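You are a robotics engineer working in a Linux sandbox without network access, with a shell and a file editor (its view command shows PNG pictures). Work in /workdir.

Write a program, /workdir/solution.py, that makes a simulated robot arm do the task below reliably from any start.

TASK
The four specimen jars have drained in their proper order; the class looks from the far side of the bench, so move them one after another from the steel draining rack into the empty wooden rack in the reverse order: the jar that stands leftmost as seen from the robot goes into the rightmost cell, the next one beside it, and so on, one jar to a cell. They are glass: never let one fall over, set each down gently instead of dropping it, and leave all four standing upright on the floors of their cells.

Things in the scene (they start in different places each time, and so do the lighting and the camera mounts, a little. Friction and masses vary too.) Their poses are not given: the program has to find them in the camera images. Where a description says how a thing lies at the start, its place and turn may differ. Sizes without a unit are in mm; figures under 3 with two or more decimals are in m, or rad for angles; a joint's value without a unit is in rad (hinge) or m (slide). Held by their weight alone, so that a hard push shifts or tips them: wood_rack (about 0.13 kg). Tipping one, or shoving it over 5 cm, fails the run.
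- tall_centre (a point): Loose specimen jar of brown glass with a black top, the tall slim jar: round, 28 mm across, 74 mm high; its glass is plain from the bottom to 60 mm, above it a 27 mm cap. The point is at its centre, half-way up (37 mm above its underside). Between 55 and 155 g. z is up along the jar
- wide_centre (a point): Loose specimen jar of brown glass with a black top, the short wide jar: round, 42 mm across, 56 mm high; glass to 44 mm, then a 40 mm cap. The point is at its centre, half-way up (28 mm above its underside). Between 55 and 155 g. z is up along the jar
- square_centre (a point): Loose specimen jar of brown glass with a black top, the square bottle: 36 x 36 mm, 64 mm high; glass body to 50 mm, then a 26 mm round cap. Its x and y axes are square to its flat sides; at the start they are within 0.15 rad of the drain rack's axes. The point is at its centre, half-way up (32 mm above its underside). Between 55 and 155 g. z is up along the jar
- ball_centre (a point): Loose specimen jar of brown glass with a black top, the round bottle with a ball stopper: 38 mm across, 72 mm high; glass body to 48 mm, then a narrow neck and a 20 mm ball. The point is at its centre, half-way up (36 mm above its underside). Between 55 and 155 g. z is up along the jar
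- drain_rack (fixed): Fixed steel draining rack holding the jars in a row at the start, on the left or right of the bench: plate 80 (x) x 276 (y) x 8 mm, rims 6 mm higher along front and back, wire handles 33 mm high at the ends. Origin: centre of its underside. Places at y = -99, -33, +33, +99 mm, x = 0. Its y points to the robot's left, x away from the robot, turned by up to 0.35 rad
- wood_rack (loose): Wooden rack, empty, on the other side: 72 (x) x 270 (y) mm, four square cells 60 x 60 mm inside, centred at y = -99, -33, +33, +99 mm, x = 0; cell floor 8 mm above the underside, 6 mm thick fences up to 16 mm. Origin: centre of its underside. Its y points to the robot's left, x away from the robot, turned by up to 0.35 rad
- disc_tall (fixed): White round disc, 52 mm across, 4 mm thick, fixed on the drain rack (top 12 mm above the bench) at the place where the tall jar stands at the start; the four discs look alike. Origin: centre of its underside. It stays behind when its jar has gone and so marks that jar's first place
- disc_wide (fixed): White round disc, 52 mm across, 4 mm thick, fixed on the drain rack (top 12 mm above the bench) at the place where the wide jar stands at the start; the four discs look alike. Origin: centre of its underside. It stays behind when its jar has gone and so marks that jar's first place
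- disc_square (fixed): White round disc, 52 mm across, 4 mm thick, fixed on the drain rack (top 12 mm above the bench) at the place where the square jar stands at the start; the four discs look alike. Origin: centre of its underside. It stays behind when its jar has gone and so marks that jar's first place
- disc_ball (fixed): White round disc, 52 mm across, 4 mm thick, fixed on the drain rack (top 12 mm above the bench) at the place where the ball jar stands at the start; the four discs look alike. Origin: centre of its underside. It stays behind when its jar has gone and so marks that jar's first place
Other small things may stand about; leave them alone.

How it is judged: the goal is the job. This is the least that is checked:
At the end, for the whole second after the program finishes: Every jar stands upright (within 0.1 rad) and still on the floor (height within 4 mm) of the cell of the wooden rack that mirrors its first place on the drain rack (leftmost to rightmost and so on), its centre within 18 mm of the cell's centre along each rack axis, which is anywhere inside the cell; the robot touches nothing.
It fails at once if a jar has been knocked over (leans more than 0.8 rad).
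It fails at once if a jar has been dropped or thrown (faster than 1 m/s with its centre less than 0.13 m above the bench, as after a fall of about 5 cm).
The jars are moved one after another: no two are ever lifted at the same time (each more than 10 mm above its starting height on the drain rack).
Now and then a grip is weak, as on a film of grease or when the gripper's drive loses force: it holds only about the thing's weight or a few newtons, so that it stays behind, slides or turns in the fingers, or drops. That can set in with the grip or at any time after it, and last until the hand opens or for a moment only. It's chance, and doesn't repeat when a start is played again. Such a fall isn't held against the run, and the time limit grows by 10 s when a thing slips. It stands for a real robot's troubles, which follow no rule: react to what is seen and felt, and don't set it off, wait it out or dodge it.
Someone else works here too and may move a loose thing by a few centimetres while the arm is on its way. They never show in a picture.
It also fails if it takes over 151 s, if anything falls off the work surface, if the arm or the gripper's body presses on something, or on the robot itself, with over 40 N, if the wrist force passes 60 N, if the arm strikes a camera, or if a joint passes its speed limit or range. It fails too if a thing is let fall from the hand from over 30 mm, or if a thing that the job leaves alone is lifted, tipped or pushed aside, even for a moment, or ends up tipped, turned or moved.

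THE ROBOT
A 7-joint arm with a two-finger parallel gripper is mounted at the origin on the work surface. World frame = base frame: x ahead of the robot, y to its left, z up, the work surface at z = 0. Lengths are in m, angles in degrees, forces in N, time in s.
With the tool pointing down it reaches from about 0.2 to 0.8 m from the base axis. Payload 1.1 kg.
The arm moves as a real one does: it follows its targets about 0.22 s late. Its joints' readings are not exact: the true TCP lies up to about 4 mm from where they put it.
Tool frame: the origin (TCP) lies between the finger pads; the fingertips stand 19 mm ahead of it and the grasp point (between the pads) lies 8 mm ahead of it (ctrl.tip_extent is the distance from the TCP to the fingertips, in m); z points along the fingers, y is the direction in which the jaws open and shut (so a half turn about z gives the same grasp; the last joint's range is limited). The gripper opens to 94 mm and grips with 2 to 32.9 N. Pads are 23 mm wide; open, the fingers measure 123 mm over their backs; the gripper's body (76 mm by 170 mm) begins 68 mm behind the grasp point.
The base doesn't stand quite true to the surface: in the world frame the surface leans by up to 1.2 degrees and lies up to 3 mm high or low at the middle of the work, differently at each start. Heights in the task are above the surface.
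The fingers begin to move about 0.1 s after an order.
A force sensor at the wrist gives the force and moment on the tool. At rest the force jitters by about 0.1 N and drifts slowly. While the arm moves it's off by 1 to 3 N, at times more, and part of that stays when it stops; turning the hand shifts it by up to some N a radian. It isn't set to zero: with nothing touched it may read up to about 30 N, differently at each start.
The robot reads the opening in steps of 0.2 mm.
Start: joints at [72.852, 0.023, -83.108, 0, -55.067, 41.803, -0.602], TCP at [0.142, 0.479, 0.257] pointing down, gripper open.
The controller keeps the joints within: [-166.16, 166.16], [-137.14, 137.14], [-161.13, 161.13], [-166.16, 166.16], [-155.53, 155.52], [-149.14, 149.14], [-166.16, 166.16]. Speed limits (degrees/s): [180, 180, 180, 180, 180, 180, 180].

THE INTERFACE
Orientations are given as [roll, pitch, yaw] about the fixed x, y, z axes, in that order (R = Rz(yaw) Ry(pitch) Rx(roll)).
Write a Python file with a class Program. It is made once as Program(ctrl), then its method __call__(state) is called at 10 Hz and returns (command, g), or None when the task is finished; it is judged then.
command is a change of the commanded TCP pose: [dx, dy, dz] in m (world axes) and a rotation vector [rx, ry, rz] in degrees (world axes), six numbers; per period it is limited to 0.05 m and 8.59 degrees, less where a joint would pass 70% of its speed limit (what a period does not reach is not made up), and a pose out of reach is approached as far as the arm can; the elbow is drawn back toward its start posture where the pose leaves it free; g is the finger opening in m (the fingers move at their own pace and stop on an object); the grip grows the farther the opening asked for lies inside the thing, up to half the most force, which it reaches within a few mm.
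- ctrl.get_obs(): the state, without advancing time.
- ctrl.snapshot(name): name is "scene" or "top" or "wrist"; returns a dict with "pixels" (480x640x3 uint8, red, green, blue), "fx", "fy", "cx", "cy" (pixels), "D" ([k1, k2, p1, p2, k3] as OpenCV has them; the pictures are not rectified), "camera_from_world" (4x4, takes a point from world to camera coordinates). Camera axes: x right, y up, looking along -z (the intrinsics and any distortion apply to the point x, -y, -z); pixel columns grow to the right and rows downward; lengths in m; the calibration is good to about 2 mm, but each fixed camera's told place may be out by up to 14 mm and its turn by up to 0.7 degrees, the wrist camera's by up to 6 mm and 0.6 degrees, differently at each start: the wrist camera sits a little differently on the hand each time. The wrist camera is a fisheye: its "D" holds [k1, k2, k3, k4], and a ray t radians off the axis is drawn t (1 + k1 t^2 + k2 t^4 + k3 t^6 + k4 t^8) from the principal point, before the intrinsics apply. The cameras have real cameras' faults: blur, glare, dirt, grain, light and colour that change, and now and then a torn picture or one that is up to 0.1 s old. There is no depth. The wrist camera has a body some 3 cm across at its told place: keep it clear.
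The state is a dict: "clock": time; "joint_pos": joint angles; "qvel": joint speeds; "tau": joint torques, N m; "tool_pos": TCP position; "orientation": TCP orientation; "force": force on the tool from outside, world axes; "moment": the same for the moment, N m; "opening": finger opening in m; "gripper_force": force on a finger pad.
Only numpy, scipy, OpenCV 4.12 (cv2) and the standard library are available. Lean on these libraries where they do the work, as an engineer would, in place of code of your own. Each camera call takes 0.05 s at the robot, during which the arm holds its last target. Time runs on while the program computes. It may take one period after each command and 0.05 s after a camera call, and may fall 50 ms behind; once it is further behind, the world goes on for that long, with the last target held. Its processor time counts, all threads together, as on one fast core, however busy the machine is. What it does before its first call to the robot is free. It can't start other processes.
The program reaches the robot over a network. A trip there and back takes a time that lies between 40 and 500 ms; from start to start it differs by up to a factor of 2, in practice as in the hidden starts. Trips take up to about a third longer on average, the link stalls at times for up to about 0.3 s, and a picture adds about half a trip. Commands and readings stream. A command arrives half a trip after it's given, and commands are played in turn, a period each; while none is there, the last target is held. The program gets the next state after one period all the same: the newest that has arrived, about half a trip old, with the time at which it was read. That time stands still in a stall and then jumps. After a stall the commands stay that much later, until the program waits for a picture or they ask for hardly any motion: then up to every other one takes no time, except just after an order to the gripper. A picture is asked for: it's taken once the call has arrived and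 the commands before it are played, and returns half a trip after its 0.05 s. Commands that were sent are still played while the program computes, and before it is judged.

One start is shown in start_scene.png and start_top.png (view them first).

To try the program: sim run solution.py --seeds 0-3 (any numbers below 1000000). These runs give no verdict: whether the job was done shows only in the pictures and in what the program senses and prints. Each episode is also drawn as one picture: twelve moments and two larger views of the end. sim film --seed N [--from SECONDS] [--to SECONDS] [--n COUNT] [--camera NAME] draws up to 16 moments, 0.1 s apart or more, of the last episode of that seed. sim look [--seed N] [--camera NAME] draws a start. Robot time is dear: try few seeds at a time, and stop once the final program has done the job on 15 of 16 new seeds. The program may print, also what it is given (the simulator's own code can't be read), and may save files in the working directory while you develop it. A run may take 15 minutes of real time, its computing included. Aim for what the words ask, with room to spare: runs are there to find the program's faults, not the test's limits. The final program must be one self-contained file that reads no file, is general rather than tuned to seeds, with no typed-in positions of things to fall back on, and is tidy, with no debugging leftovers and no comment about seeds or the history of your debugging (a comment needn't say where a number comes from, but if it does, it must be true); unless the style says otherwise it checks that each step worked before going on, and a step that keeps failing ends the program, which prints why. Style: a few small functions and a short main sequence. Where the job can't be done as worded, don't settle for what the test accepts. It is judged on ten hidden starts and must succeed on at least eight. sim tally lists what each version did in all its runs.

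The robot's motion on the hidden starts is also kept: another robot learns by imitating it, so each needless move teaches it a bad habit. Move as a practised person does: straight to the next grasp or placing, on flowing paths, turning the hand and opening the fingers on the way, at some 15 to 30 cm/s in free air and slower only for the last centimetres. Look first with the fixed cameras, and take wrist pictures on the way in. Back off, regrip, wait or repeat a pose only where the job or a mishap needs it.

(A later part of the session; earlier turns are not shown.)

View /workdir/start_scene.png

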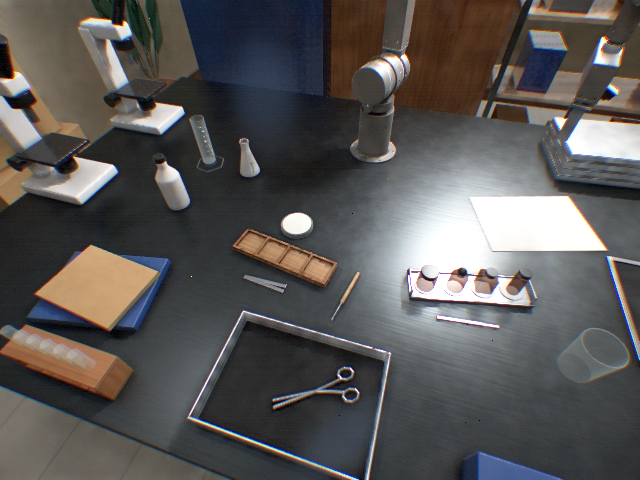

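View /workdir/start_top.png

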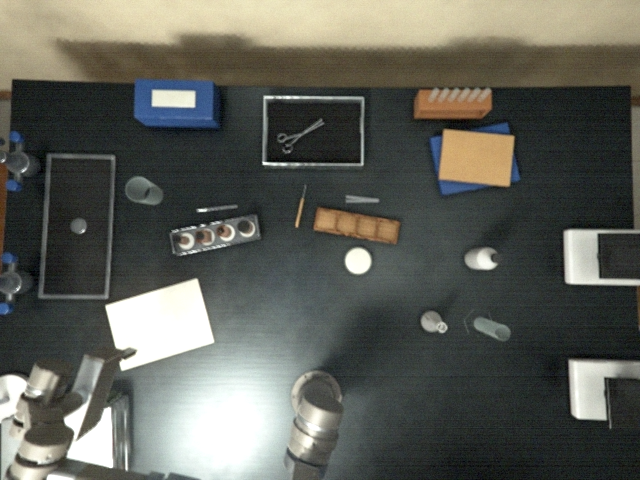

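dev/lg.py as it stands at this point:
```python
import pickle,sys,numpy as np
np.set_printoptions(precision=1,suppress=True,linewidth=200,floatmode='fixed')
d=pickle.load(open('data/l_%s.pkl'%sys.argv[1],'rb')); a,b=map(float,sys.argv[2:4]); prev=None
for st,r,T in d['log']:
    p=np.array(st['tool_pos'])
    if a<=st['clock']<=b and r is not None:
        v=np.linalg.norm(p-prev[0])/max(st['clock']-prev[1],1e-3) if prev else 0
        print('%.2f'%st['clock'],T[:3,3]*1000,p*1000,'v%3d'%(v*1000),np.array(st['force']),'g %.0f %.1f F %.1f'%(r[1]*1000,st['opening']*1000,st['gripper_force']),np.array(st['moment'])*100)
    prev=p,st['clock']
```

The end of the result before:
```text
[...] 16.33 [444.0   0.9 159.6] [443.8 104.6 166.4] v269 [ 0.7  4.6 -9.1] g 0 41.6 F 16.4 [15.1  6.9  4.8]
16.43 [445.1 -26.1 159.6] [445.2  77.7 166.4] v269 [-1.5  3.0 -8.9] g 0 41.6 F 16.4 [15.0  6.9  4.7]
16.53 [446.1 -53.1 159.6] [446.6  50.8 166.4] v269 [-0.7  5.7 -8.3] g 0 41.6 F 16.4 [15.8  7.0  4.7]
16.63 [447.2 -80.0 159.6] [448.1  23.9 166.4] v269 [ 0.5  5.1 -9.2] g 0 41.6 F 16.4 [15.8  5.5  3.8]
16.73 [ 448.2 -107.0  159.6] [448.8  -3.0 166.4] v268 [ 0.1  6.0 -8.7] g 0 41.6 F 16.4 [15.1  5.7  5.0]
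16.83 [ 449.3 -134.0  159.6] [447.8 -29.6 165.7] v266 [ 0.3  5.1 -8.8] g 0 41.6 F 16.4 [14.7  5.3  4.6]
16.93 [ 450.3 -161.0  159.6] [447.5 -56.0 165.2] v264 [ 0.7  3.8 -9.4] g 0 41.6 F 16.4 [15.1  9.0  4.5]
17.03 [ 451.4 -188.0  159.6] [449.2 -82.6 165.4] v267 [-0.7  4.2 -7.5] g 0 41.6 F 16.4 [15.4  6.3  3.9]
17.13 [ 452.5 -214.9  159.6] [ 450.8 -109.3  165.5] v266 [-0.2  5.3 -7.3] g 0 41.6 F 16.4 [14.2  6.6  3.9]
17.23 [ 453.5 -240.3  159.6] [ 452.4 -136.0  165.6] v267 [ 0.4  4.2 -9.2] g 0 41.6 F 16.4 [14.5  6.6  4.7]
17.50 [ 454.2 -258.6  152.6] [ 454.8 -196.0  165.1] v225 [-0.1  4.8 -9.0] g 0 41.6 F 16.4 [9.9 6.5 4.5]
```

```bash
cd /workdir; cat > dev/sm.py <<'E'
import pickle,sys,glob,os,numpy as np
for f in sorted(glob.glob('data/l_*'),key=os.path.getmtime)[-int(sys.argv[1]):]:
    d=pickle.load(open(f,'rb')); print('==',f[7:-4])
    L=d['log']; seg=[];cur=[]
    for st,r,T in L:
        if r is not None and r[1]<=0.001: cur.append(st)
        elif cur: seg.append(cur);cur=[]
    for c in seg:
        c=[s for s in c if s['clock']>c[0]['clock']+.7]
        if not c: continue
        o=np.array([s['opening'] for s in c])*1000;F=np.array([s['gripper_force'] for s in c])
        if np.ptp(o)>.5 or F.min()<15: print('  grip %.1f-%.1f open %.1f..%.1f F %.1f..%.1f'%(c[0]['clock'],c[-1]['clock'],o.min(),o.max(),F.min(),F.max()))
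    for n in d['notes']:
        w=n.split()
        if 'None' in w: continue
        if w[1] in('scene','wrist') and w[2] in('wood','drain') and float(w[0])>1:
            if float(w[8])>6 or float(w[9])<.3: print('  ',n)
        elif len(w)>2 and w[2]=='jar':
            if w[1]=='scene' and float(w[6])>float(w[5]): print('  ',n)
        elif w[1]=='holes' and w[2]!='True': print('  ',n)
    print('   release',[n.split()[-1] for n in d['notes'] if 'release' in n])
E
sim run dev/run.py --seeds 2-9 | grep -v drawn; python3 dev/sm.py 8
```

```text
seed 2: ran (38.34 s, 1.72 s of it while the program computed)
  peaks (forces smoothed over 0.04 s; joint_speed as a share of its limit): {'wrist_N': 10.84, 'joint_speed': 0.17}
  printed:
    ID 1907_3404
seed 3: ran (37.79 s, 1.6 s of it while the program computed)
  peaks (forces smoothed over 0.04 s; joint_speed as a share of its limit): {'wrist_N': 12.03, 'joint_speed': 0.35}
  printed:
    ID 1859_3524
seed 4: ran (34.87 s, 1.55 s of it while the program computed)
  peaks (forces smoothed over 0.04 s; joint_speed as a share of its limit): {'wrist_N': 10.39, 'joint_speed': 0.17}
  printed:
    ID 1436_2984
seed 5: ran (39.05 s, 1.7 s of it while the program computed)
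  peaks (forces smoothed over 0.04 s; joint_speed as a share of its limit): {'wrist_N': 11.18, 'joint_speed': 0.25}
  printed:
    ID 1990_3293
seed 6: ran (35.79 s, 0.87 s of it while the program computed)
  peaks (forces smoothed over 0.04 s; joint_speed as a share of its limit): {'wrist_N': 10.03, 'joint_speed': 0.28}
  printed:
    ID 1543_3342
seed 7: ran (34.38 s, 0.93 s of it while the program computed)
  peaks (forces smoothed over 0.04 s; joint_speed as a share of its limit): {'wrist_N': 11.01, 'joint_speed': 0.24}
  printed:
    ID 1729_3326
seed 8: ran (35.29 s, 1.18 s of it while the program computed)
  peaks (forces smoothed over 0.04 s; joint_speed as a share of its limit): {'wrist_N': 12.01, 'joint_speed': 0.43}
  printed:
    ID 1841_3004
seed 9: ran (35.83 s, 1.01 s of it while the program computed)
  peaks (forces smoothed over 0.04 s; joint_speed as a share of its limit): {'wrist_N': 9.49, 'joint_speed': 0.43}
  printed:
    ID 1701_3208
8 run
== 1436_2984
  grip 5.3-9.3 open 27.5..27.7 F 7.1..16.5
   release ['0.0]', '2.0]', '3.0]', '3.0]']
== 1907_3404
   release ['4.0]', '3.0]', '3.0]', '2.0]']
== 1859_3524
  grip 6.6-9.7 open 0.4..36.0 F 0.0..3.8
   release ['7.0]', '4.0]', '3.0]', '3.0]']
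== 1990_3293
  grip 13.9-17.7 open 0.4..41.8 F 0.0..4.7
   release ['4.0]', '7.0]', '3.0]', '4.0]']
== 1543_3342
   release ['7.0]', '2.0]', '2.0]', '3.0]']
== 1841_3004
   release ['2.0]', '0.0]', '2.0]', '2.0]']
== 1729_3326
  grip 19.2-23.2 open 37.8..37.8 F 12.4..12.4
   9.97 scene jar tall 0.161 0.173 0.252 [15.0 -3.0 0.0]
   release ['3.0]', '1.0]', '7.0]', '1.0]']
== 1701_3208
   release ['3.0]', '4.0]', '3.0]', '4.0]']
```

```bash
cd /workdir; python3 dev/lg.py 1859_3524 4 7.5;echo; python3 dev/lg.py 1990_3293 11.5 15; echo; python3 dev/lg.py 1436_2984 4.4 9.6 | cut -c1-6,55-; echo;  python3 dev/lg.py 1729_3326 18.2 20; grep -E "^(9|10|11)\." data/n_1729_3326.txt; ls -t pics | head -8
```

```text
4.01 [476.9 -93.4 141.7] [424.0  -2.7 158.3] v275 [ 2.2 -0.5  0.7] g 80 80.0 F 0.0 [ 0.2 -2.7  1.3]
4.11 [ 490.6 -116.7  137.3] [437.6 -25.8 154.0] v271 [2.2 0.2 0.4] g 80 80.0 F 0.0 [ 0.1 -2.3  1.2]
4.21 [ 504.2 -140.0  132.9] [451.2 -48.9 149.8] v272 [ 3.8  0.6 -0.1] g 80 80.0 F 0.0 [-0.1 -1.7  1.1]
4.31 [ 517.8 -163.3  128.5] [464.9 -72.1 145.5] v272 [ 2.4 -0.2  0.4] g 80 80.0 F 0.0 [-0.2 -2.4  1.5]
4.41 [ 530.9 -186.5  124.8] [478.6 -95.3 141.2] v272 [ 2.3  0.7 -0.0] g 80 80.0 F 0.0 [-0.2 -2.2  1.4]
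4.65 [ 540.5 -203.5  114.0] [ 507.8 -145.9  131.1] v245 [ 2.4 -0.4  0.3] g 80 80.0 F 0.0 [-5.7 -6.5  1.1]
4.75 [ 546.7 -214.4  106.3] [ 513.6 -156.9  129.3] v125 [ 1.6  0.9 -0.0] g 80 80.0 F 0.0 [2.8 0.4 1.5]
4.85 [ 549.2 -218.8  106.3] [ 523.2 -171.5  127.4] v175 [ 1.4  1.4 -1.1] g 80 80.0 F 0.0 [ 1.4 -1.9  1.2]
4.95 [ 549.2 -218.8   99.3] [ 532.5 -187.6  121.2] v196 [ 0.8  0.5 -0.1] g 80 80.0 F 0.0 [-1.0 -3.8  1.7]
5.19 [ 549.2 -218.8   85.3] [ 545.4 -212.0  108.6] v125 [1.9 0.0 0.3] g 80 80.0 F 0.0 [-2.3 -3.3  1.5]
5.29 [ 549.2 -218.8   70.4] [ 547.7 -215.6  107.5] v 44 [ 2.1  0.0 -0.1] g 80 80.0 F 0.0 [-1.8 -4.3  1.2]
5.39 [ 549.2 -218.8   60.6] [ 548.6 -217.1  103.9] v 39 [1.5 0.4 0.7] g 80 80.0 F 0.0 [1.0 0.7 1.2]
5.49 [ 549.2 -218.8   54.3] [ 552.5 -219.3   97.6] v 77 [ 2.5 -0.1  0.4] g 80 80.0 F 0.0 [-2.1 -5.1  1.6]
5.59 [ 549.2 -218.8   50.2] [ 552.4 -219.4   84.8] v128 [ 2.0  0.1 -0.0] g 80 80.0 F 0.0 [-0.6 -2.7  1.3]
5.69 [ 549.2 -218.8   48.3] [ 550.4 -218.7   71.3] v136 [1.3 0.6 0.4] g 80 80.0 F 0.0 [-0.4 -1.9  2.0]
5.79 [ 549.2 -218.8   48.3] [ 549.6 -218.4   61.8] v 95 [ 1.6  0.1 -0.5] g 80 80.0 F 0.0 [-0.5 -1.8  1.5]
5.89 [ 549.2 -218.8   48.3] [ 549.5 -218.4   55.7] v 60 [1.4 0.7 0.0] g 0 80.0 F 0.0 [-0.5 -2.9  1.9]
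5.99 [ 549.2 -218.8   48.3] [ 549.4 -218.4   52.2] v 35 [1.5 0.4 0.0] g 0 80.0 F 0.0 [-0.8 -2.7  1.7]
6.32 [ 549.2 -218.8   55.3] [ 549.6 -218.5   49.6] v  7 [2.2 0.7 0.2] g 0 36.2 F 16.2 [ 4.7 -9.5  4.8]
6.42 [ 549.2 -218.8   69.3] [ 549.7 -218.5   49.6] v  0 [1.6 0.3 1.2] g 0 36.2 F 16.3 [ 1.8 -1.5  1.9]
6.52 [ 549.2 -218.8   89.3] [ 549.7 -218.5   49.6] v  0 [ 1.9 -0.0 -0.1] g 0 36.0 F 12.3 [-1.3 -7.9 -2.3]
6.62 [ 549.2 -218.8  109.3] [ 549.1 -218.3   49.6] v  6 [3.0 0.1 0.4] g 0 36.0 F 3.8 [ -5.8 -18.7   0.8]
6.72 [ 549.1 -211.8  124.5] [ 544.7 -216.5   54.6] v 68 [ 1.2  0.7 -1.8] g 0 36.0 F 3.7 [ 0.9 -2.4  1.6]
6.82 [ 548.9 -197.8  132.7] [ 546.1 -217.0   72.0] v174 [ 1.5 -0.1 -0.9] g 0 36.0 F 3.7 [-1.1  0.9  1.7]
6.92 [ 548.6 -176.8  133.4] [ 548.8 -218.1   93.8] v220 [ 3.2 -0.1  0.3] g 0 24.3 F 0.8 [  1.7 -20.6   1.6]
7.02 [ 548.2 -149.8  133.4] [ 548.8 -217.5  112.4] v185 [ 2.9 -0.9  0.8] g 0 3.0 F 0.0 [-4.2 -2.5  1.2]
7.12 [ 547.8 -122.8  133.4] [ 548.5 -209.8  124.8] v146 [ 2.6  0.3 -1.1] g 0 0.4 F 0.0 [-3.5  0.2  1.5]
7.22 [547.5 -95.8 133.4] [ 551.3 -195.4  134.7] v176 [ 2.3 -0.8 -0.1] g 0 0.4 F 0.0 [-4.9 -4.6  1.9]
7.32 [547.1 -68.8 133.4] [ 551.3 -173.7  138.6] v220 [ 1.5 -0.7  0.4] g 0 0.4 F 0.0 [-2.4 -1.6  1.5]
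7.42 [546.7 -41.8 133.4] [ 551.2 -148.7  139.4] v250 [ 2.1  0.1 -0.6] g 0 0.4 F 0.0 [-1.2 -2.5  1.2]

11.52 [514.1 -74.1 134.5] [486.0  29.6 140.4] v265 [ 1.0 -5.1 -1.1] g 80 80.0 F 0.0 [-37.8  -1.3 -22.7]
11.62 [ 521.7 -100.0  134.5] [493.7   3.8 140.5] v268 [ 1.5 -4.8 -0.3] g 80 80.0 F 0.0 [-38.1  -0.2 -22.1]
11.72 [ 528.5 -123.4  134.5] [501.5 -21.9 140.6] v269 [ 0.3 -6.4 -0.6] g 80 80.0 F 0.0 [-38.5  -0.0 -22.6]
11.96 [ 533.3 -139.9  127.5] [518.1 -78.2 140.5] v242 [ 0.6 -6.3 -0.8] g 80 80.0 F 0.0 [-42.5  -3.1 -22.3]
12.06 [ 536.2 -149.8  113.5] [521.1 -91.4 139.4] v135 [ 0.9 -4.3 -1.3] g 80 80.0 F 0.0 [-34.8  -0.1 -22.9]
12.16 [ 536.5 -152.3   97.5] [ 525.9 -107.4  137.7] v167 [ 1.1 -5.7  0.2] g 80 80.0 F 0.0 [-36.3  -0.8 -22.3]
12.45 [ 536.5 -152.3   81.5] [ 533.4 -144.5  117.1] v147 [ 0.8 -6.2 -1.6] g 80 80.0 F 0.0 [-40.1  -2.2 -22.9]
12.55 [ 536.5 -152.3   67.7] [ 535.3 -148.0  114.0] v 50 [ 0.6 -6.0 -1.5] g 80 80.0 F 0.0 [-38.0  -0.2 -21.9]
12.65 [ 536.5 -152.3   58.7] [ 539.6 -151.0  108.9] v 73 [ 1.1 -6.3 -0.4] g 80 80.0 F 0.0 [-38.6  -2.9 -23.5]
12.75 [ 536.5 -152.3   52.8] [ 540.8 -152.3   96.7] v122 [ 1.8 -5.7 -0.9] g 80 80.0 F 0.0 [-38.2  -1.7 -22.3]
12.85 [ 536.5 -152.3   48.8] [ 538.6 -152.1   81.0] v158 [ 1.1 -5.7 -1.0] g 80 80.0 F 0.0 [-38.4  -1.6 -23.4]
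12.95 [ 536.5 -152.3   47.7] [ 537.3 -151.9   68.3] v126 [ 0.7 -6.2 -1.8] g 80 80.0 F 0.0 [-38.1  -1.7 -23.3]
13.05 [ 536.5 -152.3   47.7] [ 536.9 -151.9   59.8] v 85 [ 0.7 -5.5 -1.4] g 80 80.0 F 0.0 [-37.2  -1.9 -22.2]
13.15 [ 536.5 -152.3   47.7] [ 536.8 -151.9   54.3] v 55 [ 0.5 -5.3 -1.6] g 0 80.0 F 0.0 [-38.8  -1.2 -23.3]
13.25 [ 536.5 -152.3   47.7] [ 536.8 -152.0   51.1] v 31 [ 0.8 -5.5 -1.3] g 0 80.0 F 0.0 [-38.8  -2.0 -23.0]
13.55 [ 536.5 -152.3   54.7] [ 536.9 -152.0   49.0] v  7 [ 0.6 -5.8 -0.3] g 0 41.6 F 16.5 [-37.3   4.2 -23.3]
13.65 [ 536.5 -152.3   68.7] [ 536.9 -152.0   49.0] v  0 [ 0.7 -5.8  0.1] g 0 41.6 F 16.4 [-36.4   4.6 -22.9]
13.75 [ 536.5 -152.3   88.7] [ 536.9 -152.0   49.0] v  0 [ 1.0 -5.9 -0.4] g 0 41.8 F 9.2 [-38.8  -0.5 -23.1]
13.85 [ 536.5 -152.3  108.7] [ 536.3 -151.9   49.0] v  6 [ 1.6 -6.1 -1.1] g 0 41.8 F 4.8 [-42.7 -11.8 -24.2]
13.95 [ 536.5 -152.3  128.7] [ 531.9 -150.4   54.3] v 70 [ 0.9 -5.6 -2.8] g 0 41.8 F 4.7 [-38.8   1.1 -22.3]
14.05 [ 535.2 -145.4  143.8] [ 533.5 -150.8   71.7] v175 [ 0.8 -5.9 -2.9] g 0 41.4 F 4.6 [-39.3  -0.5 -23.2]
14.15 [ 532.6 -131.7  151.9] [ 536.2 -151.6   93.7] v221 [-0.3 -5.6 -0.2] g 0 22.7 F 0.0 [-39.2  -1.6 -22.8]
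14.25 [ 528.7 -111.0  152.6] [ 537.2 -151.9  114.7] v210 [ 2.2 -5.8 -1.6] g 0 2.8 F 0.0 [-39.4  -2.6 -23.0]
14.35 [523.7 -84.5 152.6] [ 535.9 -150.9  132.0] v173 [ 1.4 -6.6 -1.6] g 0 0.4 F 0.0 [-42.3  -1.7 -23.3]
14.45 [518.7 -58.0 152.6] [ 534.0 -143.2  144.2] v145 [ 1.3 -6.1 -1.1] g 0 0.4 F 0.0 [-40.7   1.1 -23.8]
14.55 [513.6 -31.5 152.6] [ 534.3 -128.8  154.3] v176 [ 1.4 -6.8  0.4] g 0 0.4 F 0.0 [-43.2  -4.9 -24.9]
14.65 [508.6  -4.9 152.6] [ 530.3 -107.4  158.0] v220 [ 1.6 -5.6 -0.3] g 0 0.4 F 0.0 [-39.2  -1.5 -25.3]
14.75 [503.6  21.6 152.6] [526.0 -82.9 158.9] v249 [ 1.5 -4.9 -1.0] g 0 0.4 F 0.0 [-38.8  -2.8 -24.7]
14.85 [498.6  48.1 152.6] [521.5 -57.0 159.3] v262 [ 1.5 -7.0 -0.6] g 0 0.4 F 0.0 [-37.4  -2.9 -24.3]
14.95 [493.6  74.7 152.6] [516.9 -30.6 159.5] v268 [ 1.8 -5.9 -1.7] g 0 0.4 F 0.0 [-36.9  -2.6 -24.1]

4.42 [5 -0.5 -1.5] g 80 80.0 F 0.0 [-2.8 15.3  6.5]
4.52 [5 -0.0 -1.8] g 0 80.0 F 0.0 [-2.9 15.7  5.4]
4.62 [4 -0.2 -1.9] g 0 80.0 F 0.0 [-3.2 15.6  5.7]
4.88 [5 -0.4 -1.5] g 0 42.8 F 0.0 [-3.2 15.7  5.9]
4.98 [5 -0.7 -0.8] g 0 27.5 F 16.5 [-5.1 13.4  6.6]
5.08 [3 -0.4 -0.8] g 0 27.5 F 16.5 [-4.3 16.3  6.7]
5.18 [4 -0.5 -0.7] g 0 27.5 F 16.4 [-4.2 16.9  6.8]
5.28 [7  0.2 -2.4] g 0 27.5 F 16.4 [0.2 8.9 6.3]
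5.38 [7 -0.7 -3.6] g 0 27.5 F 16.4 [-4.7 19.3  5.8]
5.48 [9 -1.3 -3.4] g 0 27.5 F 16.4 [-2.6 14.6  6.2]
5.58 [8  0.7 -1.4] g 0 27.5 F 16.4 [-2.4 14.5  6.2]
5.68 [9 -0.0 -1.3] g 0 27.5 F 16.4 [ 0.0 15.3  5.9]
5.78 [5 -0.5 -0.9] g 0 27.5 F 16.4 [-0.8 15.0  6.4]
5.88 [6 -0.8 -2.6] g 0 27.7 F 7.1 [-1.6 18.9  6.5]
5.98 [0 -0.7 -1.9] g 0 27.5 F 16.4 [ 1.3 14.1  6.1]
6.08 [8 -0.1 -1.6] g 0 27.5 F 16.5 [-2.3 15.8  5.6]
6.18 [9 -0.3 -2.4] g 0 27.5 F 16.4 [-3.2 15.6  6.4]
6.28 [7 -0.7 -2.3] g 0 27.5 F 16.4 [-2.7 15.8  6.2]
6.38 [3 -0.8 -2.8] g 0 27.5 F 16.4 [-3.6 16.1  6.1]
6.48 [3 -0.6 -2.3] g 0 27.5 F 16.4 [-3.8 15.3  6.2]
6.58 [8  0.2 -2.8] g 0 27.5 F 16.4 [-3.2 15.4  6.2]
6.68 [3 -0.7 -2.5] g 0 27.5 F 16.5 [-3.9 15.6  6.3]
6.78 [7 -0.4 -4.2] g 0 27.5 F 16.5 [-3.8 15.4  6.0]
6.88 [9  0.8 -2.1] g 0 27.5 F 16.4 [-4.1 16.0  5.1]
6.98 [3 -0.1 -1.9] g 0 27.5 F 16.4 [-3.3 14.7  6.2]
7.08 [-5.3 -0.4 -3.4] g 0 27.5 F 16.4 [-3.9 14.8  6.3]
7.18 [-5.3 -1.0 -2.3] g 0 27.5 F 16.5 [-3.3 15.9  6.5]
7.28 [-4.6 -0.5 -1.6] g 0 27.5 F 16.4 [-2.9 15.6  5.9]
7.38 [9 [-5.8 -1.4 -2.2] g 0 27.5 F 16.4 [-3.1 15.2  6.6]
7.48 [9 [-5.7 -0.8 -1.5] g 0 27.5 F 16.5 [-3.2 16.0  6.7]
7.58 [9 [-6.0 -0.8 -1.9] g 0 27.5 F 16.5 [-3.1 15.7  6.3]
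7.68 [9 [-4.4 -0.1 -1.4] g 0 27.5 F 16.5 [-3.6 15.2  5.9]
7.89 [9 [-4.3 -1.0 -2.0] g 0 27.5 F 16.4 [-11.2  15.7   5.8]
7.99 [8 [-5.8  0.9 -2.5] g 0 27.5 F 16.4 [-1.1 15.8  6.3]
8.09 [9 [-5.6 -1.6 -2.9] g 0 27.5 F 16.4 [-4.1 15.2  6.3]
8.19 [1 [-5.3 -2.4 -1.8] g 0 27.5 F 16.5 [-6.6 13.1  5.9]
8.29 [1 [-5.6 -0.3 -2.2] g 0 27.5 F 16.4 [-4.6 20.0  5.8]
8.39 [6 [-6.3 -0.5 -2.0] g 0 27.5 F 16.5 [-7.3 12.5  5.7]
8.68 [7 [-5.3 -0.8 -2.6] g 0 27.5 F 16.4 [-3.7 16.2  6.4]
8.78 [8 [-4.9 -0.4 -1.5] g 0 27.5 F 16.5 [-4.4 15.3  5.4]
8.88 [7 [-5.3 -0.7 -1.9] g 0 27.5 F 16.4 [-3.6 14.7  5.9]
8.97 [4 [-4.5 -0.4 -2.5] g 0 27.5 F 16.5 [-3.4 16.2  5.9]
9.07 [4 [-5.5 -0.7 -1.7] g 0 27.5 F 16.4 [-4.0 15.0  6.0]
9.18 [8 [-5.6 -0.4 -1.9] g 0 27.5 F 16.5 [-3.6 15.1  5.6]
9.28 [5 [-5.1 -0.9 -2.0] g 0 27.5 F 16.4 [-4.0 15.1  5.7]
9.38 [7 [-6.1 -0.0  4.0] g 50 27.5 F 16.5 [12.4 34.1  6.5]
9.47 [5 [-6.5  0.3  8.3] g 50 27.5 F 16.5 [21.5 49.0  6.2]

18.26 [ 423.6 -200.0   49.4] [ 423.4 -199.2   70.9] v119 [ 1.9 -4.1  0.1] g 80 80.0 F 0.0 [-11.4  -3.1  -1.5]
18.36 [ 423.6 -200.0   49.4] [ 423.4 -199.3   62.3] v 85 [ 0.4 -3.8  0.0] g 80 80.0 F 0.0 [-12.0  -3.2  -1.6]
18.46 [ 423.6 -200.0   49.4] [ 423.6 -199.5   56.6] v 57 [ 0.8 -4.1  0.4] g 0 80.0 F 0.0 [-11.3  -2.4  -2.0]
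18.56 [ 423.6 -200.0   49.4] [ 423.7 -199.6   53.1] v 34 [ 0.8 -4.2  0.5] g 0 80.0 F 0.0 [-11.8  -2.7  -1.9]
18.80 [ 423.6 -200.0   49.4] [ 423.9 -199.7   50.8] v  9 [ 1.3 -4.1  0.6] g 0 51.3 F 0.0 [-11.4  -2.8  -2.2]
18.90 [ 423.6 -200.0   56.4] [ 424.0 -199.7   50.7] v  1 [ 0.8 -4.1  1.7] g 0 37.6 F 16.4 [-9.6  0.9 -0.7]
19.00 [ 423.6 -200.0   70.4] [ 424.0 -199.7   50.7] v  0 [ 0.8 -4.2  1.6] g 0 37.6 F 16.4 [-9.5 -0.0 -1.7]
19.10 [ 423.6 -200.0   90.4] [ 424.0 -199.7   50.7] v  0 [ 1.4 -4.5  1.0] g 0 37.8 F 13.0 [-11.9  -7.2  -1.4]
19.20 [ 423.6 -200.0  110.4] [ 423.1 -199.3   50.8] v 10 [ 2.2 -4.6 -1.2] g 0 37.8 F 12.4 [-14.7  -9.3  -1.8]
19.30 [ 423.6 -200.0  130.4] [ 419.2 -197.3   57.0] v 75 [ 0.8 -4.6 -1.9] g 0 37.8 F 12.4 [-9.4  1.8 -1.5]
19.40 [ 425.9 -193.4  145.3] [ 421.0 -198.1   74.5] v176 [ 0.9 -5.2 -1.5] g 0 37.8 F 12.4 [-10.8  -3.8  -1.3]
19.50 [ 430.5 -180.2  153.2] [ 423.5 -199.3   95.9] v215 [ 0.1 -4.3 -1.4] g 0 37.8 F 12.4 [-11.5  -3.7  -1.7]
19.60 [ 437.3 -160.3  153.7] [ 424.5 -199.7  116.4] v205 [ 2.1 -4.4 -0.2] g 0 37.8 F 12.4 [-11.1  -3.5  -1.5]
19.70 [ 446.1 -134.8  153.7] [ 425.1 -198.4  133.5] v171 [ 1.1 -5.0 -0.2] g 0 37.8 F 12.4 [-18.0  -0.9  -2.4]
19.80 [ 454.9 -109.3  153.7] [ 428.3 -189.4  145.1] v150 [ 0.1 -5.3  0.2] g 0 37.8 F 12.4 [-15.5  -0.9  -2.2]
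19.90 [463.6 -83.7 153.7] [ 433.8 -173.5  150.8] v177 [ 1.3 -3.8  0.4] g 0 37.8 F 12.4 [-14.0  -1.1  -2.8]
20.00 [472.4 -58.2 153.7] [ 440.9 -153.0  153.1] v218 [ 0.7 -4.1 -0.3] g 0 37.8 F 12.4 [-12.5  -1.7  -1.9]
9.97 scene drain 358 0.345 [0.0 0.0 0.0] 0.000 0.485 [430.6 -167.3 -199.6] [124.8 144.8 31.9 138.9] [0.0 0.0 0.0 0.0]
9.97 scene jar tall 0.161 0.173 0.252 [15.0 -3.0 0.0]
10.47 wrist drain 101 0.382 [0.0 0.0 0.0] 0.000 0.577 [430.5 -167.2 -199.3] [93.9 112.1 79.1 13.7] [0.6 0.4 0.4 -0.2]
10.47 wrist jar tall 0.000 0.000 0.120 [54.0 60.0 0.0]
10.47 descend
11.27 close
11.51 wrist drain 104 0.344 [0.0 0.0 0.0] 0.000 0.545 [430.3 -167.1 -198.7] [0.5 2.1 11.9 0.2] [0.2 -0.1 0.3 -0.6]
11.51 wrist wood 99 0.335 [0.0 0.0 0.0] 0.000 0.498 [560.2 142.6 223.9] [0.5 2.1 11.9 0.2] [0.1 -0.1 0.0 0.2]
11.80 carry 0.028
film_32_9.png
film_32_8.png
film_32_7.png
film_32_6.png
film_32_5.png
film_32_4.png
film_32_3.png
film_32_2.png
```

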